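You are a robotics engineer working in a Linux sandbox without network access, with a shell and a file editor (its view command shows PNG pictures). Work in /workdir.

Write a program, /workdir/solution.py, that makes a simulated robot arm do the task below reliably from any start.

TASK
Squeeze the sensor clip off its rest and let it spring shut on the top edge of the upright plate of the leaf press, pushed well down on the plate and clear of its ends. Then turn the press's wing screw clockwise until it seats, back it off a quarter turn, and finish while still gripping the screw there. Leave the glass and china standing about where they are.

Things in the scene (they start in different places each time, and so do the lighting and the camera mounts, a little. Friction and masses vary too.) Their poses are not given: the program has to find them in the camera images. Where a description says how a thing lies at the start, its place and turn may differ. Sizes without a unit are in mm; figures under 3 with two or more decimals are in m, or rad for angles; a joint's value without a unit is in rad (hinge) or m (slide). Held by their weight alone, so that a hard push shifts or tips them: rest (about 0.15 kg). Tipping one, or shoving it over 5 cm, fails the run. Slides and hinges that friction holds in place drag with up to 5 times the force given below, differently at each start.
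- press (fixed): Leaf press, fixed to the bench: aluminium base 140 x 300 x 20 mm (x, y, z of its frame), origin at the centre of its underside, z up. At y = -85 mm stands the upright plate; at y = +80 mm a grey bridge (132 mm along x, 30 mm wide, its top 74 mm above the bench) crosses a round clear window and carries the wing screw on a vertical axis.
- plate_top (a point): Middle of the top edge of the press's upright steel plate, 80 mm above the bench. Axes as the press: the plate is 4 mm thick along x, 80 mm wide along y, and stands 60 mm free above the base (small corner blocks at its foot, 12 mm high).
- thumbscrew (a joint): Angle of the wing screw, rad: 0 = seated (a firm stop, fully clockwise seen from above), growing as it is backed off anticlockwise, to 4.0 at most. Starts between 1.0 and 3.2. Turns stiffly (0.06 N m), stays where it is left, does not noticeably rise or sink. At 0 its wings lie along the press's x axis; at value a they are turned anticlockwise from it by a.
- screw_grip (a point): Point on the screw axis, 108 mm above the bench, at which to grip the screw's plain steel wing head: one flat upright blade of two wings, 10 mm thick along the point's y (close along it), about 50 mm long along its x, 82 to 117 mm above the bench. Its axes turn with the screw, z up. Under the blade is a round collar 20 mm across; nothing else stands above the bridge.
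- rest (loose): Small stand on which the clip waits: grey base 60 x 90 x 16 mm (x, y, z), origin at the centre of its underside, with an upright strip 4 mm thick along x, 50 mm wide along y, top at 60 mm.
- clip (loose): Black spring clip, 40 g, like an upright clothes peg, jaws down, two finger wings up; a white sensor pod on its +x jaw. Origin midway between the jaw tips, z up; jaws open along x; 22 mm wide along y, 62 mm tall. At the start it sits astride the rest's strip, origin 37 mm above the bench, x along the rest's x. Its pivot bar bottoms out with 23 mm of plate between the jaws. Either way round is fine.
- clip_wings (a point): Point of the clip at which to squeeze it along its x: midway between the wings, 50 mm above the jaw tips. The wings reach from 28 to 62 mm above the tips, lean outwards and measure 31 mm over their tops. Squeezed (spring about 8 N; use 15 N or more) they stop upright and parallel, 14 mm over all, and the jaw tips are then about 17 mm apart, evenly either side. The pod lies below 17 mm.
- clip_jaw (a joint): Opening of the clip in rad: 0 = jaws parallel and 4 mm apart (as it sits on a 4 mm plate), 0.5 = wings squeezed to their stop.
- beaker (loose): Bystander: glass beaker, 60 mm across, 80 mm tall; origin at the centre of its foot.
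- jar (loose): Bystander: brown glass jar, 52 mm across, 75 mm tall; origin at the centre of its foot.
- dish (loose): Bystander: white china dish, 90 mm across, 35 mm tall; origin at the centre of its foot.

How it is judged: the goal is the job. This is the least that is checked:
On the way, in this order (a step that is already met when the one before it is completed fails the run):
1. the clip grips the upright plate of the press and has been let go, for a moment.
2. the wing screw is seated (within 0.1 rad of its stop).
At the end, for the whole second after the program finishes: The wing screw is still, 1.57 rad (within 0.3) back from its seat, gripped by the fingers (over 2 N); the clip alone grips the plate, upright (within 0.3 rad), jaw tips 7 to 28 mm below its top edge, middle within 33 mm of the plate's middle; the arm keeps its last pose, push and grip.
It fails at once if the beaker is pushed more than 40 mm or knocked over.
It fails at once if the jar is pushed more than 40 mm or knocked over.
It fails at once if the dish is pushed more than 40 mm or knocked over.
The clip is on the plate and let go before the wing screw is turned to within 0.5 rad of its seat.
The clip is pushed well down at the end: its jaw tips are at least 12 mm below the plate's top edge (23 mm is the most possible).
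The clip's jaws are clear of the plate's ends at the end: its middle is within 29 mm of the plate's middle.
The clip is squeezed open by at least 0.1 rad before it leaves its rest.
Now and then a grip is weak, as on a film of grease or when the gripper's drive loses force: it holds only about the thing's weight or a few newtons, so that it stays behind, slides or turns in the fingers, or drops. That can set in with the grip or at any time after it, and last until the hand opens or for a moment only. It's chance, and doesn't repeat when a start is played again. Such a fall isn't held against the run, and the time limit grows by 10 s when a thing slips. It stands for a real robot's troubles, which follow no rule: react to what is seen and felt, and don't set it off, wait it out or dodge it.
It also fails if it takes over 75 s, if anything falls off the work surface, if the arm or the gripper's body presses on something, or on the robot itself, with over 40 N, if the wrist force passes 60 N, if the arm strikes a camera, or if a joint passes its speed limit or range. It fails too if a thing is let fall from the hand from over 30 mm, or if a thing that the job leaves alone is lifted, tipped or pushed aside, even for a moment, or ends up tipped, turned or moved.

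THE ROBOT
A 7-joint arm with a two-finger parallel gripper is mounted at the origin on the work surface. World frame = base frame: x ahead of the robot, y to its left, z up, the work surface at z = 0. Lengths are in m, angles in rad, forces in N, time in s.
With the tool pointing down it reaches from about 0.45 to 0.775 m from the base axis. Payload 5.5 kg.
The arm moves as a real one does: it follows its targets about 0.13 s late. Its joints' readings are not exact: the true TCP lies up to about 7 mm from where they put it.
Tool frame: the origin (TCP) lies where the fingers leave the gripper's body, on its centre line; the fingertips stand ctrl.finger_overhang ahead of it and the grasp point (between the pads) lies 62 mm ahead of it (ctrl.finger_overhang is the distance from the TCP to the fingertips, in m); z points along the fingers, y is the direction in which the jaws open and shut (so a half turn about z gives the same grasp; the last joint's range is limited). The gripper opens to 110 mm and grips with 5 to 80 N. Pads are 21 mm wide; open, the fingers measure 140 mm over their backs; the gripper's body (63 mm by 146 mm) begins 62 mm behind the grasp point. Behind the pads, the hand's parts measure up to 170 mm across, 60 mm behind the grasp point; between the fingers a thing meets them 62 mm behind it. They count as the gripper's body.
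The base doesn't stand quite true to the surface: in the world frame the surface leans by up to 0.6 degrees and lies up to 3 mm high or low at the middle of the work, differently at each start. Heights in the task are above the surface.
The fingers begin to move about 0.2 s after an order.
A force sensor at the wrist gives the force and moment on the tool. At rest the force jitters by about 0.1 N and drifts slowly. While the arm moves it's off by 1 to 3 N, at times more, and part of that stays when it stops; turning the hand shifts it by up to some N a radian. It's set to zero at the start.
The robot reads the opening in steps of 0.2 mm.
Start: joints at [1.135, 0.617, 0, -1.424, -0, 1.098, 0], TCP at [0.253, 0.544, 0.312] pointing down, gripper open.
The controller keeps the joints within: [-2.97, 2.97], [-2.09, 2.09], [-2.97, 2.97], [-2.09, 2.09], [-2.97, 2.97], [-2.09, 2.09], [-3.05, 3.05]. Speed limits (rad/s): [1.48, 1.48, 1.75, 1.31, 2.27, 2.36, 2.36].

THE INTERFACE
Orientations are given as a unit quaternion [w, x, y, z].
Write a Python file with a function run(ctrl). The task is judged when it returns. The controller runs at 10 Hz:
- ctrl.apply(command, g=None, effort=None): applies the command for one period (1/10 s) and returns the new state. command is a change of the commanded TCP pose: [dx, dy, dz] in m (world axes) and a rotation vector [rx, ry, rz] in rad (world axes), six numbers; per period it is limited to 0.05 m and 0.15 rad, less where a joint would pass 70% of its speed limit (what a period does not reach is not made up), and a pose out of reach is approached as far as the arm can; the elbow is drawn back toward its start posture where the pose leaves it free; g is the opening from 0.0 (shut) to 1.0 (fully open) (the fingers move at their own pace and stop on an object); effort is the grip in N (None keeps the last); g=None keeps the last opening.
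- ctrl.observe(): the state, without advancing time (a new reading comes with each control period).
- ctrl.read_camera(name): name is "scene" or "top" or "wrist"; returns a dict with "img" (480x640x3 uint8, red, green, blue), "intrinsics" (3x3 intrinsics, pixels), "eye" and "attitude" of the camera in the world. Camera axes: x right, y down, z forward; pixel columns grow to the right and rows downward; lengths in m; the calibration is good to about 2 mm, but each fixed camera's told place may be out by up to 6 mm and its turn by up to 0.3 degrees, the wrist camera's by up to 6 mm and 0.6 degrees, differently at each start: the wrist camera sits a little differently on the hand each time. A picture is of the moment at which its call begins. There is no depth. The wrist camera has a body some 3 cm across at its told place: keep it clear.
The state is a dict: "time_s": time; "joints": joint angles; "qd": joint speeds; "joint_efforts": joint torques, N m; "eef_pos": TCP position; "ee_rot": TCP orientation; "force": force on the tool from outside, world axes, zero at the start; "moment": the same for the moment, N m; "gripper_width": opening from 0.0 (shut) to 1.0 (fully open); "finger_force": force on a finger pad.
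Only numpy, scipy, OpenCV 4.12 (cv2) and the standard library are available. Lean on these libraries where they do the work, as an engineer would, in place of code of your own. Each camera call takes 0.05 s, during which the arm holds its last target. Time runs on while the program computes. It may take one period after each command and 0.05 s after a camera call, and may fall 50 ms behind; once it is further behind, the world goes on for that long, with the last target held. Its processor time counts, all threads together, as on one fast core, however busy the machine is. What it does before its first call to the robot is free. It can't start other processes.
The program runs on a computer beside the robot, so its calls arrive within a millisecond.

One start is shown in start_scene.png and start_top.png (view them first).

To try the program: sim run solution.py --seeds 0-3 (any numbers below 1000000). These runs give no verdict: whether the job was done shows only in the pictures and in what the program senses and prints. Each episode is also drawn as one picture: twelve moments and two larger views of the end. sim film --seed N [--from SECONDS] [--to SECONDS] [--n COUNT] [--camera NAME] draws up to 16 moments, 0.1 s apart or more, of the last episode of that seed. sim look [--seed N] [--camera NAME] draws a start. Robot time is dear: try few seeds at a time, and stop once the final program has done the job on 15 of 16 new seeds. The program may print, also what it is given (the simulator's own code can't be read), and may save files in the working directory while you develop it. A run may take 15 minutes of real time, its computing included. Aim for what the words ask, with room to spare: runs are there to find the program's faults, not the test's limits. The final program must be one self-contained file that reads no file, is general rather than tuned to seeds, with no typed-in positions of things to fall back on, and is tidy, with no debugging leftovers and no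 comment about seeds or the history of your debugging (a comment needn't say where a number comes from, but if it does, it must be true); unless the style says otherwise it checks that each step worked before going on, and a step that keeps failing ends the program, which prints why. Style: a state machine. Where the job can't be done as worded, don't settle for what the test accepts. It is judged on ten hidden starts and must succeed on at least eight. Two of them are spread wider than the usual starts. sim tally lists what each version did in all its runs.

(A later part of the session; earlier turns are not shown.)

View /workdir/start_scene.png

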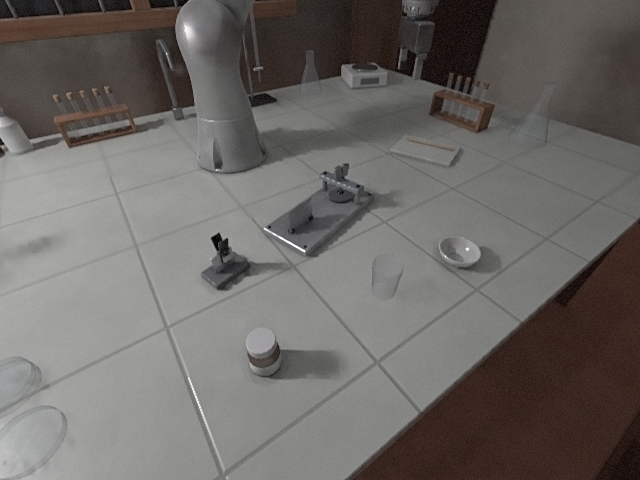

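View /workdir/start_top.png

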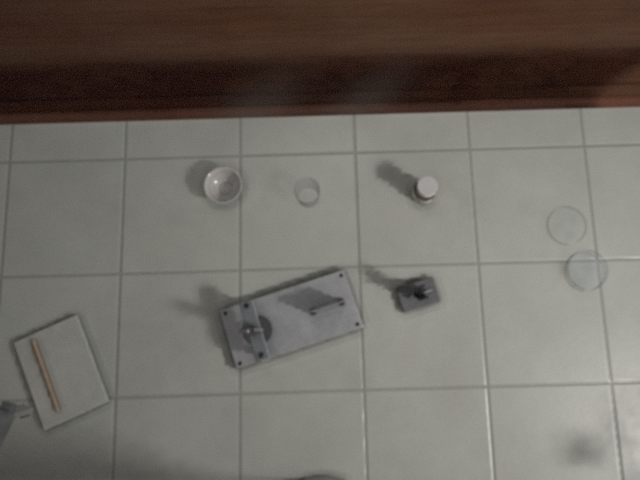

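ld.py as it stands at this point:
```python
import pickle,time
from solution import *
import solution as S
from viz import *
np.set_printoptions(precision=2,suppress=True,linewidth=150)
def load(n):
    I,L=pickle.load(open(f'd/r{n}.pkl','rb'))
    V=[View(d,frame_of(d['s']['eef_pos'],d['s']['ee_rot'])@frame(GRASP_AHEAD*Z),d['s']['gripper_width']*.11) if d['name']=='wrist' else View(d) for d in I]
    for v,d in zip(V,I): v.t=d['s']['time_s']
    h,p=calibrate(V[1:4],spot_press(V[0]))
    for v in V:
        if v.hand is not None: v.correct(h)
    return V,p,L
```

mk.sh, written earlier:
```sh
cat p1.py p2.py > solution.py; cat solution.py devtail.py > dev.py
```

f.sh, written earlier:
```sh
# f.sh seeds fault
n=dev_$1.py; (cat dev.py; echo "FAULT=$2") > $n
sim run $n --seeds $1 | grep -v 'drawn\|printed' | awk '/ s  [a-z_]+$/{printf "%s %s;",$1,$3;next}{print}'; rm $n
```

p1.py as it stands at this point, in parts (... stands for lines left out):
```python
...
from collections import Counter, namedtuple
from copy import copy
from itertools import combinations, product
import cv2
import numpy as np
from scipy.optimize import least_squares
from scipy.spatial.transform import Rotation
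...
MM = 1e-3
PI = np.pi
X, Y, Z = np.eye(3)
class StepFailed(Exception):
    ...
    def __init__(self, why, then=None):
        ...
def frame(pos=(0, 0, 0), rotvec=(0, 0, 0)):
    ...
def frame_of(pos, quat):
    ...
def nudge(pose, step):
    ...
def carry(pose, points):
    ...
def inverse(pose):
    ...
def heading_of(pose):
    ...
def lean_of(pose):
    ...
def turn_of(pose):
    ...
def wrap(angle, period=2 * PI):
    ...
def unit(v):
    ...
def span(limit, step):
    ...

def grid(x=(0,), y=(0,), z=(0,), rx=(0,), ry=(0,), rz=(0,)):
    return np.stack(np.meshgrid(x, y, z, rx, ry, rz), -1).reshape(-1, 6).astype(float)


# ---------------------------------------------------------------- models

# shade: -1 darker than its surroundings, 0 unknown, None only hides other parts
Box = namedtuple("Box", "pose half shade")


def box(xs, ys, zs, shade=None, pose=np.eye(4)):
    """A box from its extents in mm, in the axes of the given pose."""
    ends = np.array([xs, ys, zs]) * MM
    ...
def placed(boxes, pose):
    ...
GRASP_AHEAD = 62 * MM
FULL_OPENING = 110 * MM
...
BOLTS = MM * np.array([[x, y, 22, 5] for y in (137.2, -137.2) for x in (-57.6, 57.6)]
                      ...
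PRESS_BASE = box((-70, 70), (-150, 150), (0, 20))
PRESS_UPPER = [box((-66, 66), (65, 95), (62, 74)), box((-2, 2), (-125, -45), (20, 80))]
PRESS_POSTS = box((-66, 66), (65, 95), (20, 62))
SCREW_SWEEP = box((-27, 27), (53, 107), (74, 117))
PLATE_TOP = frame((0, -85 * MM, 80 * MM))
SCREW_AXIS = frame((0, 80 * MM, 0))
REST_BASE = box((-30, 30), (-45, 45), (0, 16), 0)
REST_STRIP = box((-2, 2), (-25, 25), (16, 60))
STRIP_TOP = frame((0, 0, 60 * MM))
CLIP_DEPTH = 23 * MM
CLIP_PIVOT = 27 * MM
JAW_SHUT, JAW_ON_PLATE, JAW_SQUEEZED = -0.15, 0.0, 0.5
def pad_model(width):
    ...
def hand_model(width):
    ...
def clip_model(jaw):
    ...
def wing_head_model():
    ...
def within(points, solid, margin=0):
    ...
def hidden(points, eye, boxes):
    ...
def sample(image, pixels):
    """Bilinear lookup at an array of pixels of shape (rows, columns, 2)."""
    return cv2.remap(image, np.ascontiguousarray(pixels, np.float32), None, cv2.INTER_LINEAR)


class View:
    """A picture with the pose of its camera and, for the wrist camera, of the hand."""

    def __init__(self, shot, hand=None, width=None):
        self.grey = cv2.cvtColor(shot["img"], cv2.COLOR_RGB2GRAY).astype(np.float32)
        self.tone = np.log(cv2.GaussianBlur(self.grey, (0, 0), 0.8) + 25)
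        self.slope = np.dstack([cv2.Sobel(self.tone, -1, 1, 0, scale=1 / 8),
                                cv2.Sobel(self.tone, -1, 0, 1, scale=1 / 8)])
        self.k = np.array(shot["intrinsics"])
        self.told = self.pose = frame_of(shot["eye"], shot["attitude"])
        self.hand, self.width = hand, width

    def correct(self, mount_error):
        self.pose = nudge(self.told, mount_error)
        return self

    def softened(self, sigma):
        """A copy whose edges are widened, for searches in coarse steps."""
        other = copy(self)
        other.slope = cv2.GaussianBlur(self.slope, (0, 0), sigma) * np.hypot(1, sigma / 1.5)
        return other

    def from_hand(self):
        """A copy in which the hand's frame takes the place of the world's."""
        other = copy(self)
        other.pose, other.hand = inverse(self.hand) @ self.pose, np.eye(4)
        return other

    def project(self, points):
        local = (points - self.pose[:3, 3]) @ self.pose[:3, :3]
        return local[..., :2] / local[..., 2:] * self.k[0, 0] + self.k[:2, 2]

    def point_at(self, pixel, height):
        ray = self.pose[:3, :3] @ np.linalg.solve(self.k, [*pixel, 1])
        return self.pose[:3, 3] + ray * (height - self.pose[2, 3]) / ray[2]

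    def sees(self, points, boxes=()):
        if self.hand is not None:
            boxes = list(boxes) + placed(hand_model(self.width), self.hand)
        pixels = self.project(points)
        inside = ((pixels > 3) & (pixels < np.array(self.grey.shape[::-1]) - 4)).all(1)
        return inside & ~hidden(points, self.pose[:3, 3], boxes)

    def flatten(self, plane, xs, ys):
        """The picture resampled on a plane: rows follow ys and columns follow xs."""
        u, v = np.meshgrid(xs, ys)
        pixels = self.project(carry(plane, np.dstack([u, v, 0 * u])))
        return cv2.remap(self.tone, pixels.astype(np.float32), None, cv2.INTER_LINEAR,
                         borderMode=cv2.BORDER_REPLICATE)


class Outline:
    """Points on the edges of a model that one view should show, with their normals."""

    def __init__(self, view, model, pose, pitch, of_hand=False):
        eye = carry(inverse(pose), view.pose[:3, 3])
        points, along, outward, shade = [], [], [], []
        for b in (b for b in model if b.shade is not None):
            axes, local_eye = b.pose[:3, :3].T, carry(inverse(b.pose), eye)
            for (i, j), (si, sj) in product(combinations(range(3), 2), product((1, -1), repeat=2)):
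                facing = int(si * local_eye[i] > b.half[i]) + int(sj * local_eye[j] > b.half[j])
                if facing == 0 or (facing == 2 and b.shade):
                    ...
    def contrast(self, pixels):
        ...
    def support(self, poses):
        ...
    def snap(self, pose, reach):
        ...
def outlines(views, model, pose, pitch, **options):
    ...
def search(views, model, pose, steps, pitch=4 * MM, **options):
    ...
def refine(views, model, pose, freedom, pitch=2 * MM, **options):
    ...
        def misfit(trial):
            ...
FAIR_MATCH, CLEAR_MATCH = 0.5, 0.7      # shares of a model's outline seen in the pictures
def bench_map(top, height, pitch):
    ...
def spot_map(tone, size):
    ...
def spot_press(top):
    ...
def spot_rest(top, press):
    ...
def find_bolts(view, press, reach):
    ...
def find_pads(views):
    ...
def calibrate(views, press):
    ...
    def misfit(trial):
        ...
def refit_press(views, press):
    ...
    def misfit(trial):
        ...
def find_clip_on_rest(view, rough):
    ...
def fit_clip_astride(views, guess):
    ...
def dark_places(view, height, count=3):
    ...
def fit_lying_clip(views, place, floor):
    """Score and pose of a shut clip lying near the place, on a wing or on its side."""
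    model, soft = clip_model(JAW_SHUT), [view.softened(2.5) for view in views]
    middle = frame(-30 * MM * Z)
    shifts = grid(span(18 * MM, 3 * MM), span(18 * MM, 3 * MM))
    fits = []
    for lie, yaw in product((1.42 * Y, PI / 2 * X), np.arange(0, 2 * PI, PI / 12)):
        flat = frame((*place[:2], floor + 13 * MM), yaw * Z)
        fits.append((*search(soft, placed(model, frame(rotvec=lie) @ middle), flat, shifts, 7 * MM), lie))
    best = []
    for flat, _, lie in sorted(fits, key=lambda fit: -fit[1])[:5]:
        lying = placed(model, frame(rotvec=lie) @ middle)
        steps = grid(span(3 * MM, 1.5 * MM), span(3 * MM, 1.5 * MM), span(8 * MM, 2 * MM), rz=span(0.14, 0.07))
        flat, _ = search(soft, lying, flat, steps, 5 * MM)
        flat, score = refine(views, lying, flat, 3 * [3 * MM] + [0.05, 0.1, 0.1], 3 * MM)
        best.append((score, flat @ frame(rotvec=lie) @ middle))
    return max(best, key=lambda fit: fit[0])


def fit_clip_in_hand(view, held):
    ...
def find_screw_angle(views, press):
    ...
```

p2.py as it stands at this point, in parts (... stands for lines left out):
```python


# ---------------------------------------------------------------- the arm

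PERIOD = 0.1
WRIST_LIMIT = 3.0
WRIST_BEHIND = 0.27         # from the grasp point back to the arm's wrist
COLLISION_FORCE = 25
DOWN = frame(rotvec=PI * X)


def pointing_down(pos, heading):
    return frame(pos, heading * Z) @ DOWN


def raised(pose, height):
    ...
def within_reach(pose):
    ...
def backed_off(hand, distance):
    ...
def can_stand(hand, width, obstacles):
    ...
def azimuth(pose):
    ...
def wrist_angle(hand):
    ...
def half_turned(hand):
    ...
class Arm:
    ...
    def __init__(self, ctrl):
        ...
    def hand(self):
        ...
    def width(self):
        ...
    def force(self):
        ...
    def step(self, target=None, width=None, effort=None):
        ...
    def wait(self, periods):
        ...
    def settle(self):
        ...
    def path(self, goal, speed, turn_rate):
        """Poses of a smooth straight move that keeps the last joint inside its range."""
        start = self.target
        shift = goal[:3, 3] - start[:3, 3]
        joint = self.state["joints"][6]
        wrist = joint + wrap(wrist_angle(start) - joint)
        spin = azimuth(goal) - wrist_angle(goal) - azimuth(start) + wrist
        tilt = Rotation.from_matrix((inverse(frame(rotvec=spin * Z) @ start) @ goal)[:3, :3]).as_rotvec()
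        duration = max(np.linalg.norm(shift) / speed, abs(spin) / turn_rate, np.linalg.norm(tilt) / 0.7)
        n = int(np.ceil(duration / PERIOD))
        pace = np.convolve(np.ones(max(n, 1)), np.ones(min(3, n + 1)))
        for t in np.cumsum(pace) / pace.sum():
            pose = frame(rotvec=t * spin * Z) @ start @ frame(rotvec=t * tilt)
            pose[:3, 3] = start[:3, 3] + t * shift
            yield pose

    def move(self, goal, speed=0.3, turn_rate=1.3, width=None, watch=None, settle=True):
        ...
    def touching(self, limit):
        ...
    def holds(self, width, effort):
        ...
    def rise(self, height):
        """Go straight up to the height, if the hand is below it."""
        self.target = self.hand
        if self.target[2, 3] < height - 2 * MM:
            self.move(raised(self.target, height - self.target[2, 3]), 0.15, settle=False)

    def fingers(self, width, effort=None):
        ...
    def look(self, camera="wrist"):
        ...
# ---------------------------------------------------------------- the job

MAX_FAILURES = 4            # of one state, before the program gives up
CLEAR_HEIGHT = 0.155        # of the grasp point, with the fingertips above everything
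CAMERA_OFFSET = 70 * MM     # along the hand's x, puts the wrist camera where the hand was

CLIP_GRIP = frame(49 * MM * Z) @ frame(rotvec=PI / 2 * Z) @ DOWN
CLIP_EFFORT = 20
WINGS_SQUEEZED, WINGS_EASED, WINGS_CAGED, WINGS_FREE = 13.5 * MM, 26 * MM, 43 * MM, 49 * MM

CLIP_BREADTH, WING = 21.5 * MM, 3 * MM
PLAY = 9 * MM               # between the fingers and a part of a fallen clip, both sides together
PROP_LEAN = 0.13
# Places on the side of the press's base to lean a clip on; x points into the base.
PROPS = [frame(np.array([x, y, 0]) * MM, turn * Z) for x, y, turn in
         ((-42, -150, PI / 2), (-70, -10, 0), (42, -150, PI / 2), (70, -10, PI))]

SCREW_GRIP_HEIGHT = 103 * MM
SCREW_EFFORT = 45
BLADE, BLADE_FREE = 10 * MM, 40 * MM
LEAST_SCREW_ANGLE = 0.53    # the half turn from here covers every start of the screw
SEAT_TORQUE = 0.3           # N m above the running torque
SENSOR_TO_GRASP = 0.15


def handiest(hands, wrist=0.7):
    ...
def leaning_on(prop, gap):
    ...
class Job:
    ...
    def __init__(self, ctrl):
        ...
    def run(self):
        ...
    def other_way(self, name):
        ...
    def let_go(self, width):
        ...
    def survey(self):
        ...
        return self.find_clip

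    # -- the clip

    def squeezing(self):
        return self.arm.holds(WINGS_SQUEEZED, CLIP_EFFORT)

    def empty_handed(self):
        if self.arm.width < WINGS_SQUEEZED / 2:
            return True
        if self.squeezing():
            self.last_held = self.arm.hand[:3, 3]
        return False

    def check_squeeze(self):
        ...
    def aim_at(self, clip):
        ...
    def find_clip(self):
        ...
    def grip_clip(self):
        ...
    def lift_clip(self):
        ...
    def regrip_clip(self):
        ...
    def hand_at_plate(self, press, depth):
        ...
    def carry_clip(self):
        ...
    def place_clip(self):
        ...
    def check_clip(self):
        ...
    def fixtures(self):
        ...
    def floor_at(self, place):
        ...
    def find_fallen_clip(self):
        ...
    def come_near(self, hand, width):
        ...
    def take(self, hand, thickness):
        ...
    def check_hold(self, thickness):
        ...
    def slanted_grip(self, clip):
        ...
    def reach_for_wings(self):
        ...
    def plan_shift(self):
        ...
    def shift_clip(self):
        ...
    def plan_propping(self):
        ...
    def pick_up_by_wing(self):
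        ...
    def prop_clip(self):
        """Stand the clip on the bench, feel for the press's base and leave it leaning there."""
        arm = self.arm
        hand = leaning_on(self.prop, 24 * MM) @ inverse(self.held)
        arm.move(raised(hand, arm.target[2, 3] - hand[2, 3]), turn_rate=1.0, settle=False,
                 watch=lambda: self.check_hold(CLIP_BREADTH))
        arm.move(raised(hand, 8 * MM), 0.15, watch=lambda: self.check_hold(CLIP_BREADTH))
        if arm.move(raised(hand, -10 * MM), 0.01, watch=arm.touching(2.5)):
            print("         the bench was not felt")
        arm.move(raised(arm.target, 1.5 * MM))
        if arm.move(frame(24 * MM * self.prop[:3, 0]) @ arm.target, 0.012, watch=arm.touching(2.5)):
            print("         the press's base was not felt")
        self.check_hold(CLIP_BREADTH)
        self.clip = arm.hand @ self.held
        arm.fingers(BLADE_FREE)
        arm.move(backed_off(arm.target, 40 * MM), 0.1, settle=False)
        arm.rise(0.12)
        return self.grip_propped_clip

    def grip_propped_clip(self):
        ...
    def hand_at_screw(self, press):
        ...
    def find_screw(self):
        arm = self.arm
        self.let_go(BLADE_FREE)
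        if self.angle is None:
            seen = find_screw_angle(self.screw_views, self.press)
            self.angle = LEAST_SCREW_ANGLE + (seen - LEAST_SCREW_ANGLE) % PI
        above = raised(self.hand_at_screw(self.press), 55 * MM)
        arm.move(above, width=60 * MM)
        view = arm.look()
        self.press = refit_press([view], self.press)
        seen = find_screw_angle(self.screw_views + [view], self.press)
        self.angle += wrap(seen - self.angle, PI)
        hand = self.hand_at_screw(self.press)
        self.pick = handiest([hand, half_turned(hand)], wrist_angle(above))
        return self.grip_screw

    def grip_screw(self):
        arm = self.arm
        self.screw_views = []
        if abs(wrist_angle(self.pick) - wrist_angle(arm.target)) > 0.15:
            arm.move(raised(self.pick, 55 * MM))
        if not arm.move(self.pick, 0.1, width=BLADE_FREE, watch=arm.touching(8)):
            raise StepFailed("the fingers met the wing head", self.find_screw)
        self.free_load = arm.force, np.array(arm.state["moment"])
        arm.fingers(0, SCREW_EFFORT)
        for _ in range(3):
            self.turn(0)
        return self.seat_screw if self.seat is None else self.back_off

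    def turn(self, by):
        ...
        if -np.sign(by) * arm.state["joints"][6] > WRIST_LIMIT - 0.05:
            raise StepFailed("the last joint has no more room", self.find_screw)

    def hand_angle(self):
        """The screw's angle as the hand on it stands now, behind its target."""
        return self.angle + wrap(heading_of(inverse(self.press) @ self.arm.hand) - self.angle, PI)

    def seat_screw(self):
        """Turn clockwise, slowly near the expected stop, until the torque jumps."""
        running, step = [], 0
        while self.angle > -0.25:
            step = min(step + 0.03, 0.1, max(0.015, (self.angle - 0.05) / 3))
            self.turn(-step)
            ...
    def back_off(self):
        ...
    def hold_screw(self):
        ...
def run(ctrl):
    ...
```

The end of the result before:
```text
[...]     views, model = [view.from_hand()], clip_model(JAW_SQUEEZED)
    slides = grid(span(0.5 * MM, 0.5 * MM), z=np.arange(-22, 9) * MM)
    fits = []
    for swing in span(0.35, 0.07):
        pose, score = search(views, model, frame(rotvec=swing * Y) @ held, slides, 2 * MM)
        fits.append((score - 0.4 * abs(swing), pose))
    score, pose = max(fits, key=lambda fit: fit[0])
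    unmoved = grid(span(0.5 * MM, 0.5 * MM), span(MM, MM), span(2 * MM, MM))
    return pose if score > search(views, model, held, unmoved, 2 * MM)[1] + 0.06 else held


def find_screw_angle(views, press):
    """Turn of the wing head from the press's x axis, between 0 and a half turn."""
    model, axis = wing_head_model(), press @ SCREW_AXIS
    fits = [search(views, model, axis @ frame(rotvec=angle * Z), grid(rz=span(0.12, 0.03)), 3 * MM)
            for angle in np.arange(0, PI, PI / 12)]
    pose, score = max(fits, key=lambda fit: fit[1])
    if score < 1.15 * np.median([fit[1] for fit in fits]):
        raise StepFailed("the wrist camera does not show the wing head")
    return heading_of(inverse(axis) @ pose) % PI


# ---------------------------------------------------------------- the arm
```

```bash
cd /workdir; python3 - <<'E'
s=open('p1.py').read()
s=s.replace('''        steps = grid(span(3 * MM, 1.5 * MM), span(3 * MM, 1.5 * MM), span(8 * MM, 2 * MM), rz=span(0.14, 0.07))
''','')
s=s.replace('''    best = []
    for flat''','''    steps = grid(span(3 * MM, 1.5 * MM), span(3 * MM, 1.5 * MM), span(8 * MM, 2 * MM), rz=span(0.14, 0.07))
    best = []
    for flat''')
s=s.replace('''# shade: -1 darker''','''# Each model is in its thing's own axes, with sizes as the wrist camera shows them.
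# shade: -1 darker''')
s=s.replace('''    """Points on the edges of a model that one view should show, with their normals."""
''','''    """Points on the edges of a model that one view should show, with their normals.

    Points that the hand hides are left out, unless the model is part of the hand.
    """
''')
open('p1.py','w').write(s)
s=open('p2.py').read()
s=s.replace('''is below it."""
        self.target = self.hand
''','''is below it."""
''')
s=s.replace('print("         the bench was not felt")','raise StepFailed("the bench is not felt", self.find_fallen_clip)')
s=s.replace('''print("         the press's base was not felt")''','''raise StepFailed("the press's base is not felt", self.find_fallen_clip)''')
s=s.replace("COLLISION_FORCE = 25\n","COLLISION_FORCE = 25        # N\n").replace("CLIP_EFFORT = 20\n","CLIP_EFFORT = 20            # N; low enough for the clip to slide if it hits something\n").replace("SCREW_EFFORT = 45\n","SCREW_EFFORT = 45           # N\n")
s=s.replace('''    def empty_handed(self):
''','''    def empty_handed(self):
        """Whether the clip is gone; while it is held, this notes where the hand is."""
''')
open('p2.py','w').write(s)
E
sh mk.sh; cat >> dev.py <<'E'
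_h=Job.hand_at_screw
def _bad(self,press):
    h=_h(self,press)
    return h if self.failures['seat_screw'] else handiest([h,half_turned(h)],1.6)
Job.hand_at_screw=_bad
E
sh f.sh 9 "[]"; sh mk.sh
```

```text
seed 9: ran (55.91 s, 2.06 s of it while the program computed)
  peaks (forces smoothed over 0.04 s; joint_speed as a share of its limit): {'wrist_N': 13.91, 'joint_speed': 0.65}
0.0 survey;4.1 find_clip;8.3 grip_clip;9.9 lift_clip;11.3 carry_clip;12.7 place_clip;16.4 check_clip;             clip 21 mm deep, +0 mm along, leaning 0.00 rad
19.0 find_screw;21.3 grip_screw;23.2 seat_screw;             seat_screw failed: the last joint has no more room
27.1 find_screw;36.0 grip_screw;39.6 seat_screw;             seat_screw failed: no stop here, so it lies half a turn further on
39.6 seat_screw;             seat_screw failed: the last joint has no more room
42.2 find_screw;51.1 grip_screw;54.6 seat_screw;    Giving up, seat_screw keeps failing: no stop here, so it lies half a turn further on
    log 38
1 run
```

```bash
cd /workdir; cat > t14.py <<'E'
from ld import *
V,p,L=load(38);I=[]
for v in V:
  if v.t>19.5:
    q=refit_press([v],p);a=find_screw_angle([v],q);m=wing_head_model()
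    print(v.t,a,heading_of(inverse(p)@v.hand),np.array([search([v],m,q@SCREW_AXIS@frame(rotvec=b*Z),grid(rz=span(.12,.03)),.003)[1] for b in np.arange(0,PI,PI/12)]))
    I.append(overlay(S,v,m,q@SCREW_AXIS@frame(rotvec=a*Z),r=150,f=2,centre=(0,0,.1)))
tile(I,3)
for s in L[::5]:
  if s['time_s']>26: h=frame_of(s['eef_pos'],s['ee_rot']);print(round(s['time_s'],1),round(s['gripper_width']*110),h[:3,3]*1e3,round(heading_of(inverse(p)@h),2),round(wrist_angle(h),2),np.array(s['joints']))
E
python3 t14.py
```

View /workdir/m.png

```text
21.2583 0.4635987755982987 -3.05181852428364 [0.37 0.4  0.45 0.33 0.25 0.21 0.2  0.24 0.27 0.28 0.34 0.35]
36.0083 1.9525957145940458 -3.1026101017760954 [0.28 0.22 0.21 0.19 0.19 0.21 0.28 0.43 0.41 0.27 0.32 0.29]
51.0583 1.9743951023931952 -3.107615888786952 [0.3  0.19 0.2  0.19 0.19 0.21 0.28 0.43 0.44 0.28 0.33 0.31]
26.2 10 [447.18 207.31 162.11] 0.52 2.86 [ 0.75  0.7  -0.41 -1.84  0.4   0.7   2.54]
26.7 10 [447.14 207.33 162.14] 0.14 -3.03 [ 0.79  0.71 -0.46 -1.84  0.45  0.71  2.89]
27.2 10 [447.14 207.33 162.15] 0.05 -2.94 [ 0.8   0.72 -0.48 -1.84  0.47  0.71  2.96]
27.7 40 [447.14 207.33 162.15] 0.06 -2.95 [ 0.8   0.72 -0.48 -1.84  0.47  0.71  2.95]
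28.2 40 [446.87 207.43 164.07] 0.29 3.09 [ 0.76  0.7  -0.42 -1.84  0.41  0.7   2.77]
28.7 40 [446.31 207.52 169.64] 0.93 2.46 [ 0.62  0.65 -0.23 -1.85  0.2   0.67  2.3 ]
29.2 40 [445.48 207.17 174.92] 1.57 1.82 [ 0.48  0.63 -0.05 -1.86  0.03  0.66  1.8 ]
29.7 40 [445.39 206.6  180.58] 2.21 1.18 [ 0.35  0.61  0.11 -1.86 -0.11  0.66  1.27]
30.2 40 [445.67 206.18 186.33] 2.85 0.53 [ 0.24  0.61  0.25 -1.86 -0.23  0.68  0.72]
30.7 40 [446.06 205.8  192.09] -2.79 -0.11 [ 0.14  0.62  0.37 -1.86 -0.32  0.71  0.15]
31.2 40 [446.64 205.73 197.69] -2.15 -0.75 [ 0.05  0.64  0.49 -1.85 -0.4   0.75 -0.43]
31.7 40 [447.17 206.01 203.3 ] -1.51 -1.39 [-0.02  0.65  0.58 -1.84 -0.47  0.79 -1.02]
32.2 40 [447.42 206.55 208.91] -0.87 -2.03 [-0.07  0.67  0.65 -1.83 -0.52  0.83 -1.61]
32.7 40 [447.29 207.13 214.51] -0.23 -2.67 [-0.1   0.68  0.71 -1.83 -0.56  0.87 -2.22]
33.2 56 [447.05 207.25 216.83] -0.06 -2.83 [-0.05  0.65  0.65 -1.83 -0.51  0.85 -2.42]
33.7 60 [446.79 207.03 216.82] -0.68 -2.22 [ 0.11  0.59  0.42 -1.84 -0.32  0.79 -1.96]
34.2 60 [446.37 207.2  216.86] -1.31 -1.59 [ 0.27  0.56  0.21 -1.84 -0.16  0.76 -1.46]
34.7 60 [446.1  207.79 216.88] -1.94 -0.96 [ 0.41  0.55  0.03 -1.84 -0.03  0.75 -0.93]
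35.2 60 [446.28 208.47 216.88] -2.57 -0.32 [ 0.53  0.55 -0.12 -1.84  0.08  0.76 -0.38]
35.7 60 [446.71 208.84 216.9 ] -3.08 0.19 [ 0.61  0.56 -0.21 -1.83  0.15  0.78  0.07]
36.3 60 [446.74 208.78 216.91] 3.14 0.25 [ 0.6   0.56 -0.2  -1.83  0.14  0.78  0.13]
36.8 60 [446.69 208.39 216.89] 2.59 0.8 [ 0.67  0.57 -0.29 -1.83  0.22  0.78  0.62]
37.3 60 [446.85 208.23 216.91] 2.02 1.37 [ 0.74  0.59 -0.39 -1.83  0.29  0.79  1.13]
37.8 60 [446.93 208.2  216.49] 1.95 1.44 [ 0.71  0.58 -0.35 -1.83  0.26  0.79  1.23]
38.3 40 [446.95 208.19 182.09] 1.95 1.44 [ 0.65  0.64 -0.28 -1.84  0.24  0.71  1.24]
38.8 40 [446.89 208.18 161.97] 1.95 1.44 [ 0.62  0.67 -0.23 -1.84  0.22  0.67  1.26]
39.3 10 [446.92 208.23 161.93] 1.95 1.44 [ 0.59  0.67 -0.2  -1.84  0.19  0.66  1.28]
39.8 10 [446.91 208.27 161.92] 1.92 1.47 [ 0.58  0.67 -0.18 -1.84  0.17  0.66  1.33]
40.3 10 [447.11 208.27 161.94] 1.49 1.89 [ 0.64  0.67 -0.26 -1.84  0.25  0.67  1.7 ]
40.8 10 [447.44 208.14 161.97] 0.99 2.39 [ 0.7   0.69 -0.34 -1.84  0.33  0.68  2.13]
41.3 10 [447.73 207.9  162.01] 0.49 2.89 [ 0.75  0.7  -0.41 -1.84  0.4   0.7   2.57]
41.8 10 [447.9  207.64 162.04] 0.13 -3.02 [ 0.79  0.71 -0.46 -1.84  0.45  0.71  2.9 ]
42.3 10 [447.96 207.54 162.06] 0.04 -2.94 [ 0.81  0.72 -0.48 -1.84  0.48  0.71  2.96]
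42.8 40 [447.94 207.55 162.05] 0.05 -2.95 [ 0.81  0.72 -0.48 -1.84  0.47  0.71  2.95]
43.3 40 [447.68 207.64 163.99] 0.29 3.1 [ 0.76  0.7  -0.43 -1.84  0.41  0.7   2.77]
43.8 40 [447.12 207.73 169.55] 0.92 2.46 [ 0.63  0.65 -0.24 -1.85  0.21  0.67  2.3 ]
44.3 40 [446.17 207.6  174.85] 1.56 1.82 [ 0.49  0.63 -0.06 -1.86  0.03  0.66  1.8 ]
44.8 40 [445.85 206.9  180.42] 2.21 1.18 [ 0.36  0.61  0.11 -1.86 -0.11  0.66  1.28]
45.3 40 [446.2  206.28 186.12] 2.85 0.54 [ 0.23  0.61  0.25 -1.86 -0.23  0.68  0.73]
45.8 40 [446.91 206.02 192.06] -2.8 -0.1 [ 0.13  0.62  0.38 -1.86 -0.32  0.71  0.16]
46.3 40 [447.49 205.95 197.67] -2.15 -0.75 [ 0.05  0.64  0.49 -1.85 -0.4   0.75 -0.43]
46.8 40 [448.   206.25 203.29] -1.51 -1.39 [-0.01  0.65  0.57 -1.84 -0.46  0.79 -1.02]
47.3 40 [448.24 206.78 208.9 ] -0.87 -2.03 [-0.06  0.66  0.64 -1.83 -0.51  0.83 -1.62]
47.8 40 [448.1  207.35 214.51] -0.23 -2.67 [-0.09  0.67  0.7  -1.83 -0.56  0.86 -2.22]
48.3 56 [447.84 207.43 216.84] -0.07 -2.83 [-0.05  0.65  0.64 -1.83 -0.51  0.85 -2.42]
48.8 60 [447.46 207.06 216.83] -0.68 -2.22 [ 0.11  0.59  0.42 -1.83 -0.32  0.79 -1.96]
49.3 60 [446.91 207.07 216.88] -1.31 -1.59 [ 0.27  0.56  0.21 -1.84 -0.16  0.76 -1.45]
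49.8 60 [446.51 207.48 216.89] -1.94 -0.95 [ 0.41  0.55  0.04 -1.84 -0.03  0.75 -0.92]
50.3 60 [446.55 207.98 216.89] -2.58 -0.32 [ 0.53  0.55 -0.12 -1.84  0.08  0.76 -0.38]
50.8 60 [446.88 208.21 216.92] -3.09 0.19 [ 0.61  0.56 -0.22 -1.83  0.16  0.78  0.07]
51.3 60 [446.9  208.17 216.93] 3.13 0.25 [ 0.59  0.56 -0.2  -1.83  0.14  0.78  0.14]
51.8 60 [446.78 208.06 216.9 ] 2.6 0.79 [ 0.67  0.57 -0.29 -1.83  0.22  0.78  0.61]
52.3 60 [446.87 208.2  216.92] 2.04 1.35 [ 0.74  0.59 -0.39 -1.83  0.29  0.79  1.11]
52.8 60 [446.94 208.21 216.5 ] 1.97 1.41 [ 0.71  0.58 -0.35 -1.83  0.26  0.79  1.2 ]
53.3 40 [446.96 208.2  182.1 ] 1.97 1.41 [ 0.65  0.64 -0.28 -1.84  0.24  0.71  1.22]
53.8 40 [446.9  208.19 161.98] 1.97 1.41 [ 0.62  0.67 -0.23 -1.84  0.23  0.67  1.23]
54.3 10 [446.92 208.22 161.94] 1.97 1.41 [ 0.59  0.67 -0.2  -1.84  0.19  0.66  1.26]
```

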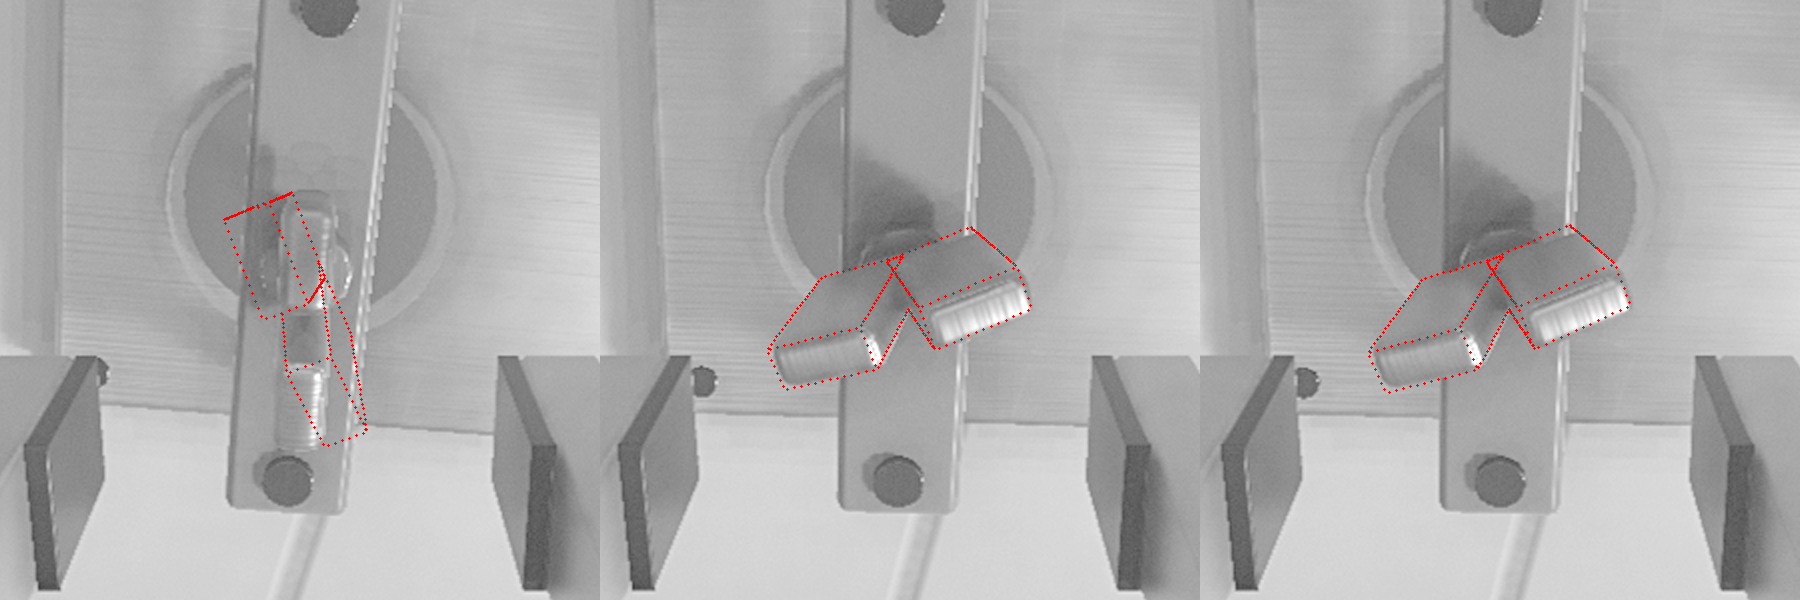

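```bash
cd /workdir; python3 - <<'E'
s=open('p2.py').read()
s=s.replace('''- azimuth(start) + wrist
''','''- azimuth(start) + wrist
        if abs(wrap(spin)) < 0.05:      # a plain shift never unwinds the joint
            spin = wrap(spin)
''')
s=s.replace('''        arm.move(above, width=60 * MM)
        view = arm.look()
''','''        if not self.screw_views:
            arm.move(within_reach(raised(above, 15 * MM) @ frame(0.7 * CAMERA_OFFSET * X)), width=60 * MM)
            self.screw_views = [arm.look()]
        arm.move(above, width=60 * MM)
        view = arm.look()
''')
s=s.replace('''        self.angle += wrap(seen - self.angle, PI)
''','''        # The blade looks the same after a half turn, but it cannot be beyond its stop.
        least = max(self.angle - PI / 2, -0.25)
        self.angle = max(least + (seen - least) % PI, 0)
''')
s=s.replace('''        hand = self.hand_at_screw(self.press)
        self.pick = handiest([hand, half_turned(hand)], wrist_angle(above))
''','''        self.pick = self.hand_at_screw(self.press)
''')
open('p2.py','w').write(s)
E
sh mk.sh; cat > t15.py <<'E'
from ld import *
m=wing_head_model();I=[]
for n in list(range(0,18))+[35,36,37,38]:
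    V,p,L=load(n)
    W=[v for v in V[4:] if v.hand is not None and np.linalg.norm((inverse(p@SCREW_AXIS)@v.hand)[:2,3])<.01 and v.width>.04]
    if not W: continue
    v=W[0];q=refit_press([v],p);A=np.arange(0,PI,.04)
    def prof(W,q): return np.array([search(W,m,q@SCREW_AXIS@frame(rotvec=b*Z),grid(),.003)[1] for b in A])
    s=prof(V[2:4]+[v],q);a=A[s.argmax()];far=abs(wrap(A-a,PI))>.5
    print(n,[round(find_screw_angle(w,q),2) for w in (V[2:3],V[3:4],[v],V[2:4],V[2:4]+[v])],round(s.max(),2),round(s[far].max(),2),round(s.max()/np.median(s),2))
    I.append(overlay(S,V[3],m,q@SCREW_AXIS@frame(rotvec=a*Z),r=75,f=2,centre=(0,0,.1)))
tile(I,6)
E
python3 t15.py
```

View /workdir/m.png

```text
0 [np.float64(2.42), np.float64(2.39), np.float64(2.42), np.float64(2.42), np.float64(2.42)] 0.57 0.39 1.7
1 [np.float64(1.71), np.float64(1.69), np.float64(1.66), np.float64(1.69), np.float64(1.71)] 0.51 0.35 1.66
2 [np.float64(2.12), np.float64(2.06), np.float64(2.06), np.float64(2.09), np.float64(2.06)] 0.49 0.28 2.02
3 [np.float64(2.53), np.float64(2.39), np.float64(2.48), np.float64(2.48), np.float64(2.48)] 0.53 0.39 1.73
4 [np.float64(2.94), np.float64(2.91), np.float64(2.94), np.float64(2.94), np.float64(2.94)] 0.51 0.41 1.47
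5 [np.float64(2.94), np.float64(2.94), np.float64(2.88), np.float64(2.94), np.float64(2.91)] 0.54 0.41 1.58
6 [np.float64(1.34), np.float64(1.37), np.float64(1.45), np.float64(1.34), np.float64(1.34)] 0.48 0.35 1.62
7 [np.float64(2.42), np.float64(2.39), np.float64(2.33), np.float64(2.42), np.float64(2.33)] 0.57 0.37 1.8
8 [np.float64(1.86), np.float64(1.8), np.float64(1.83), np.float64(1.83), np.float64(1.83)] 0.58 0.36 1.83
9 [np.float64(1.66), np.float64(1.63), np.float64(1.74), np.float64(1.63), np.float64(1.71)] 0.56 0.38 1.74
10 [np.float64(3.08), np.float64(3.05), np.float64(2.97), np.float64(3.08), np.float64(2.97)] 0.5 0.39 1.56
11 [np.float64(2.06), np.float64(2.06), np.float64(2.06), np.float64(2.06), np.float64(2.06)] 0.56 0.34 1.88
12 [np.float64(3.08), np.float64(0.12), np.float64(0.14), np.float64(0.12), np.float64(0.14)] 0.48 0.33 1.67
13 [np.float64(2.24), np.float64(2.15), np.float64(2.09), np.float64(2.24), np.float64(2.15)] 0.46 0.34 1.72
14 [np.float64(0.14), np.float64(3.11), np.float64(3.14), np.float64(0.14), np.float64(3.11)] 0.47 0.39 1.56
15 [np.float64(2.06), np.float64(1.97), np.float64(1.95), np.float64(2.06), np.float64(1.95)] 0.45 0.33 1.62
16 [np.float64(2.0), np.float64(1.97), np.float64(1.89), np.float64(1.97), np.float64(1.95)] 0.45 0.32 1.63
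17 [np.float64(0.17), np.float64(0.14), np.float64(0.03), np.float64(0.17), np.float64(3.08)] 0.44 0.35 1.52
35 [np.float64(2.0), np.float64(1.97), np.float64(1.89), np.float64(1.97), np.float64(1.89)] 0.45 0.32 1.61
36 [np.float64(2.24), np.float64(2.18), np.float64(2.24), np.float64(2.24), np.float64(2.24)] 0.58 0.37 1.69
37 [np.float64(3.02), np.float64(2.65), np.float64(2.68), np.float64(2.65), np.float64(2.65)] 0.56 0.41 1.62
38 [np.float64(3.08), np.float64(3.08), np.float64(0.46), np.float64(3.08), np.float64(0.14)] 0.48 0.33 1.64
```

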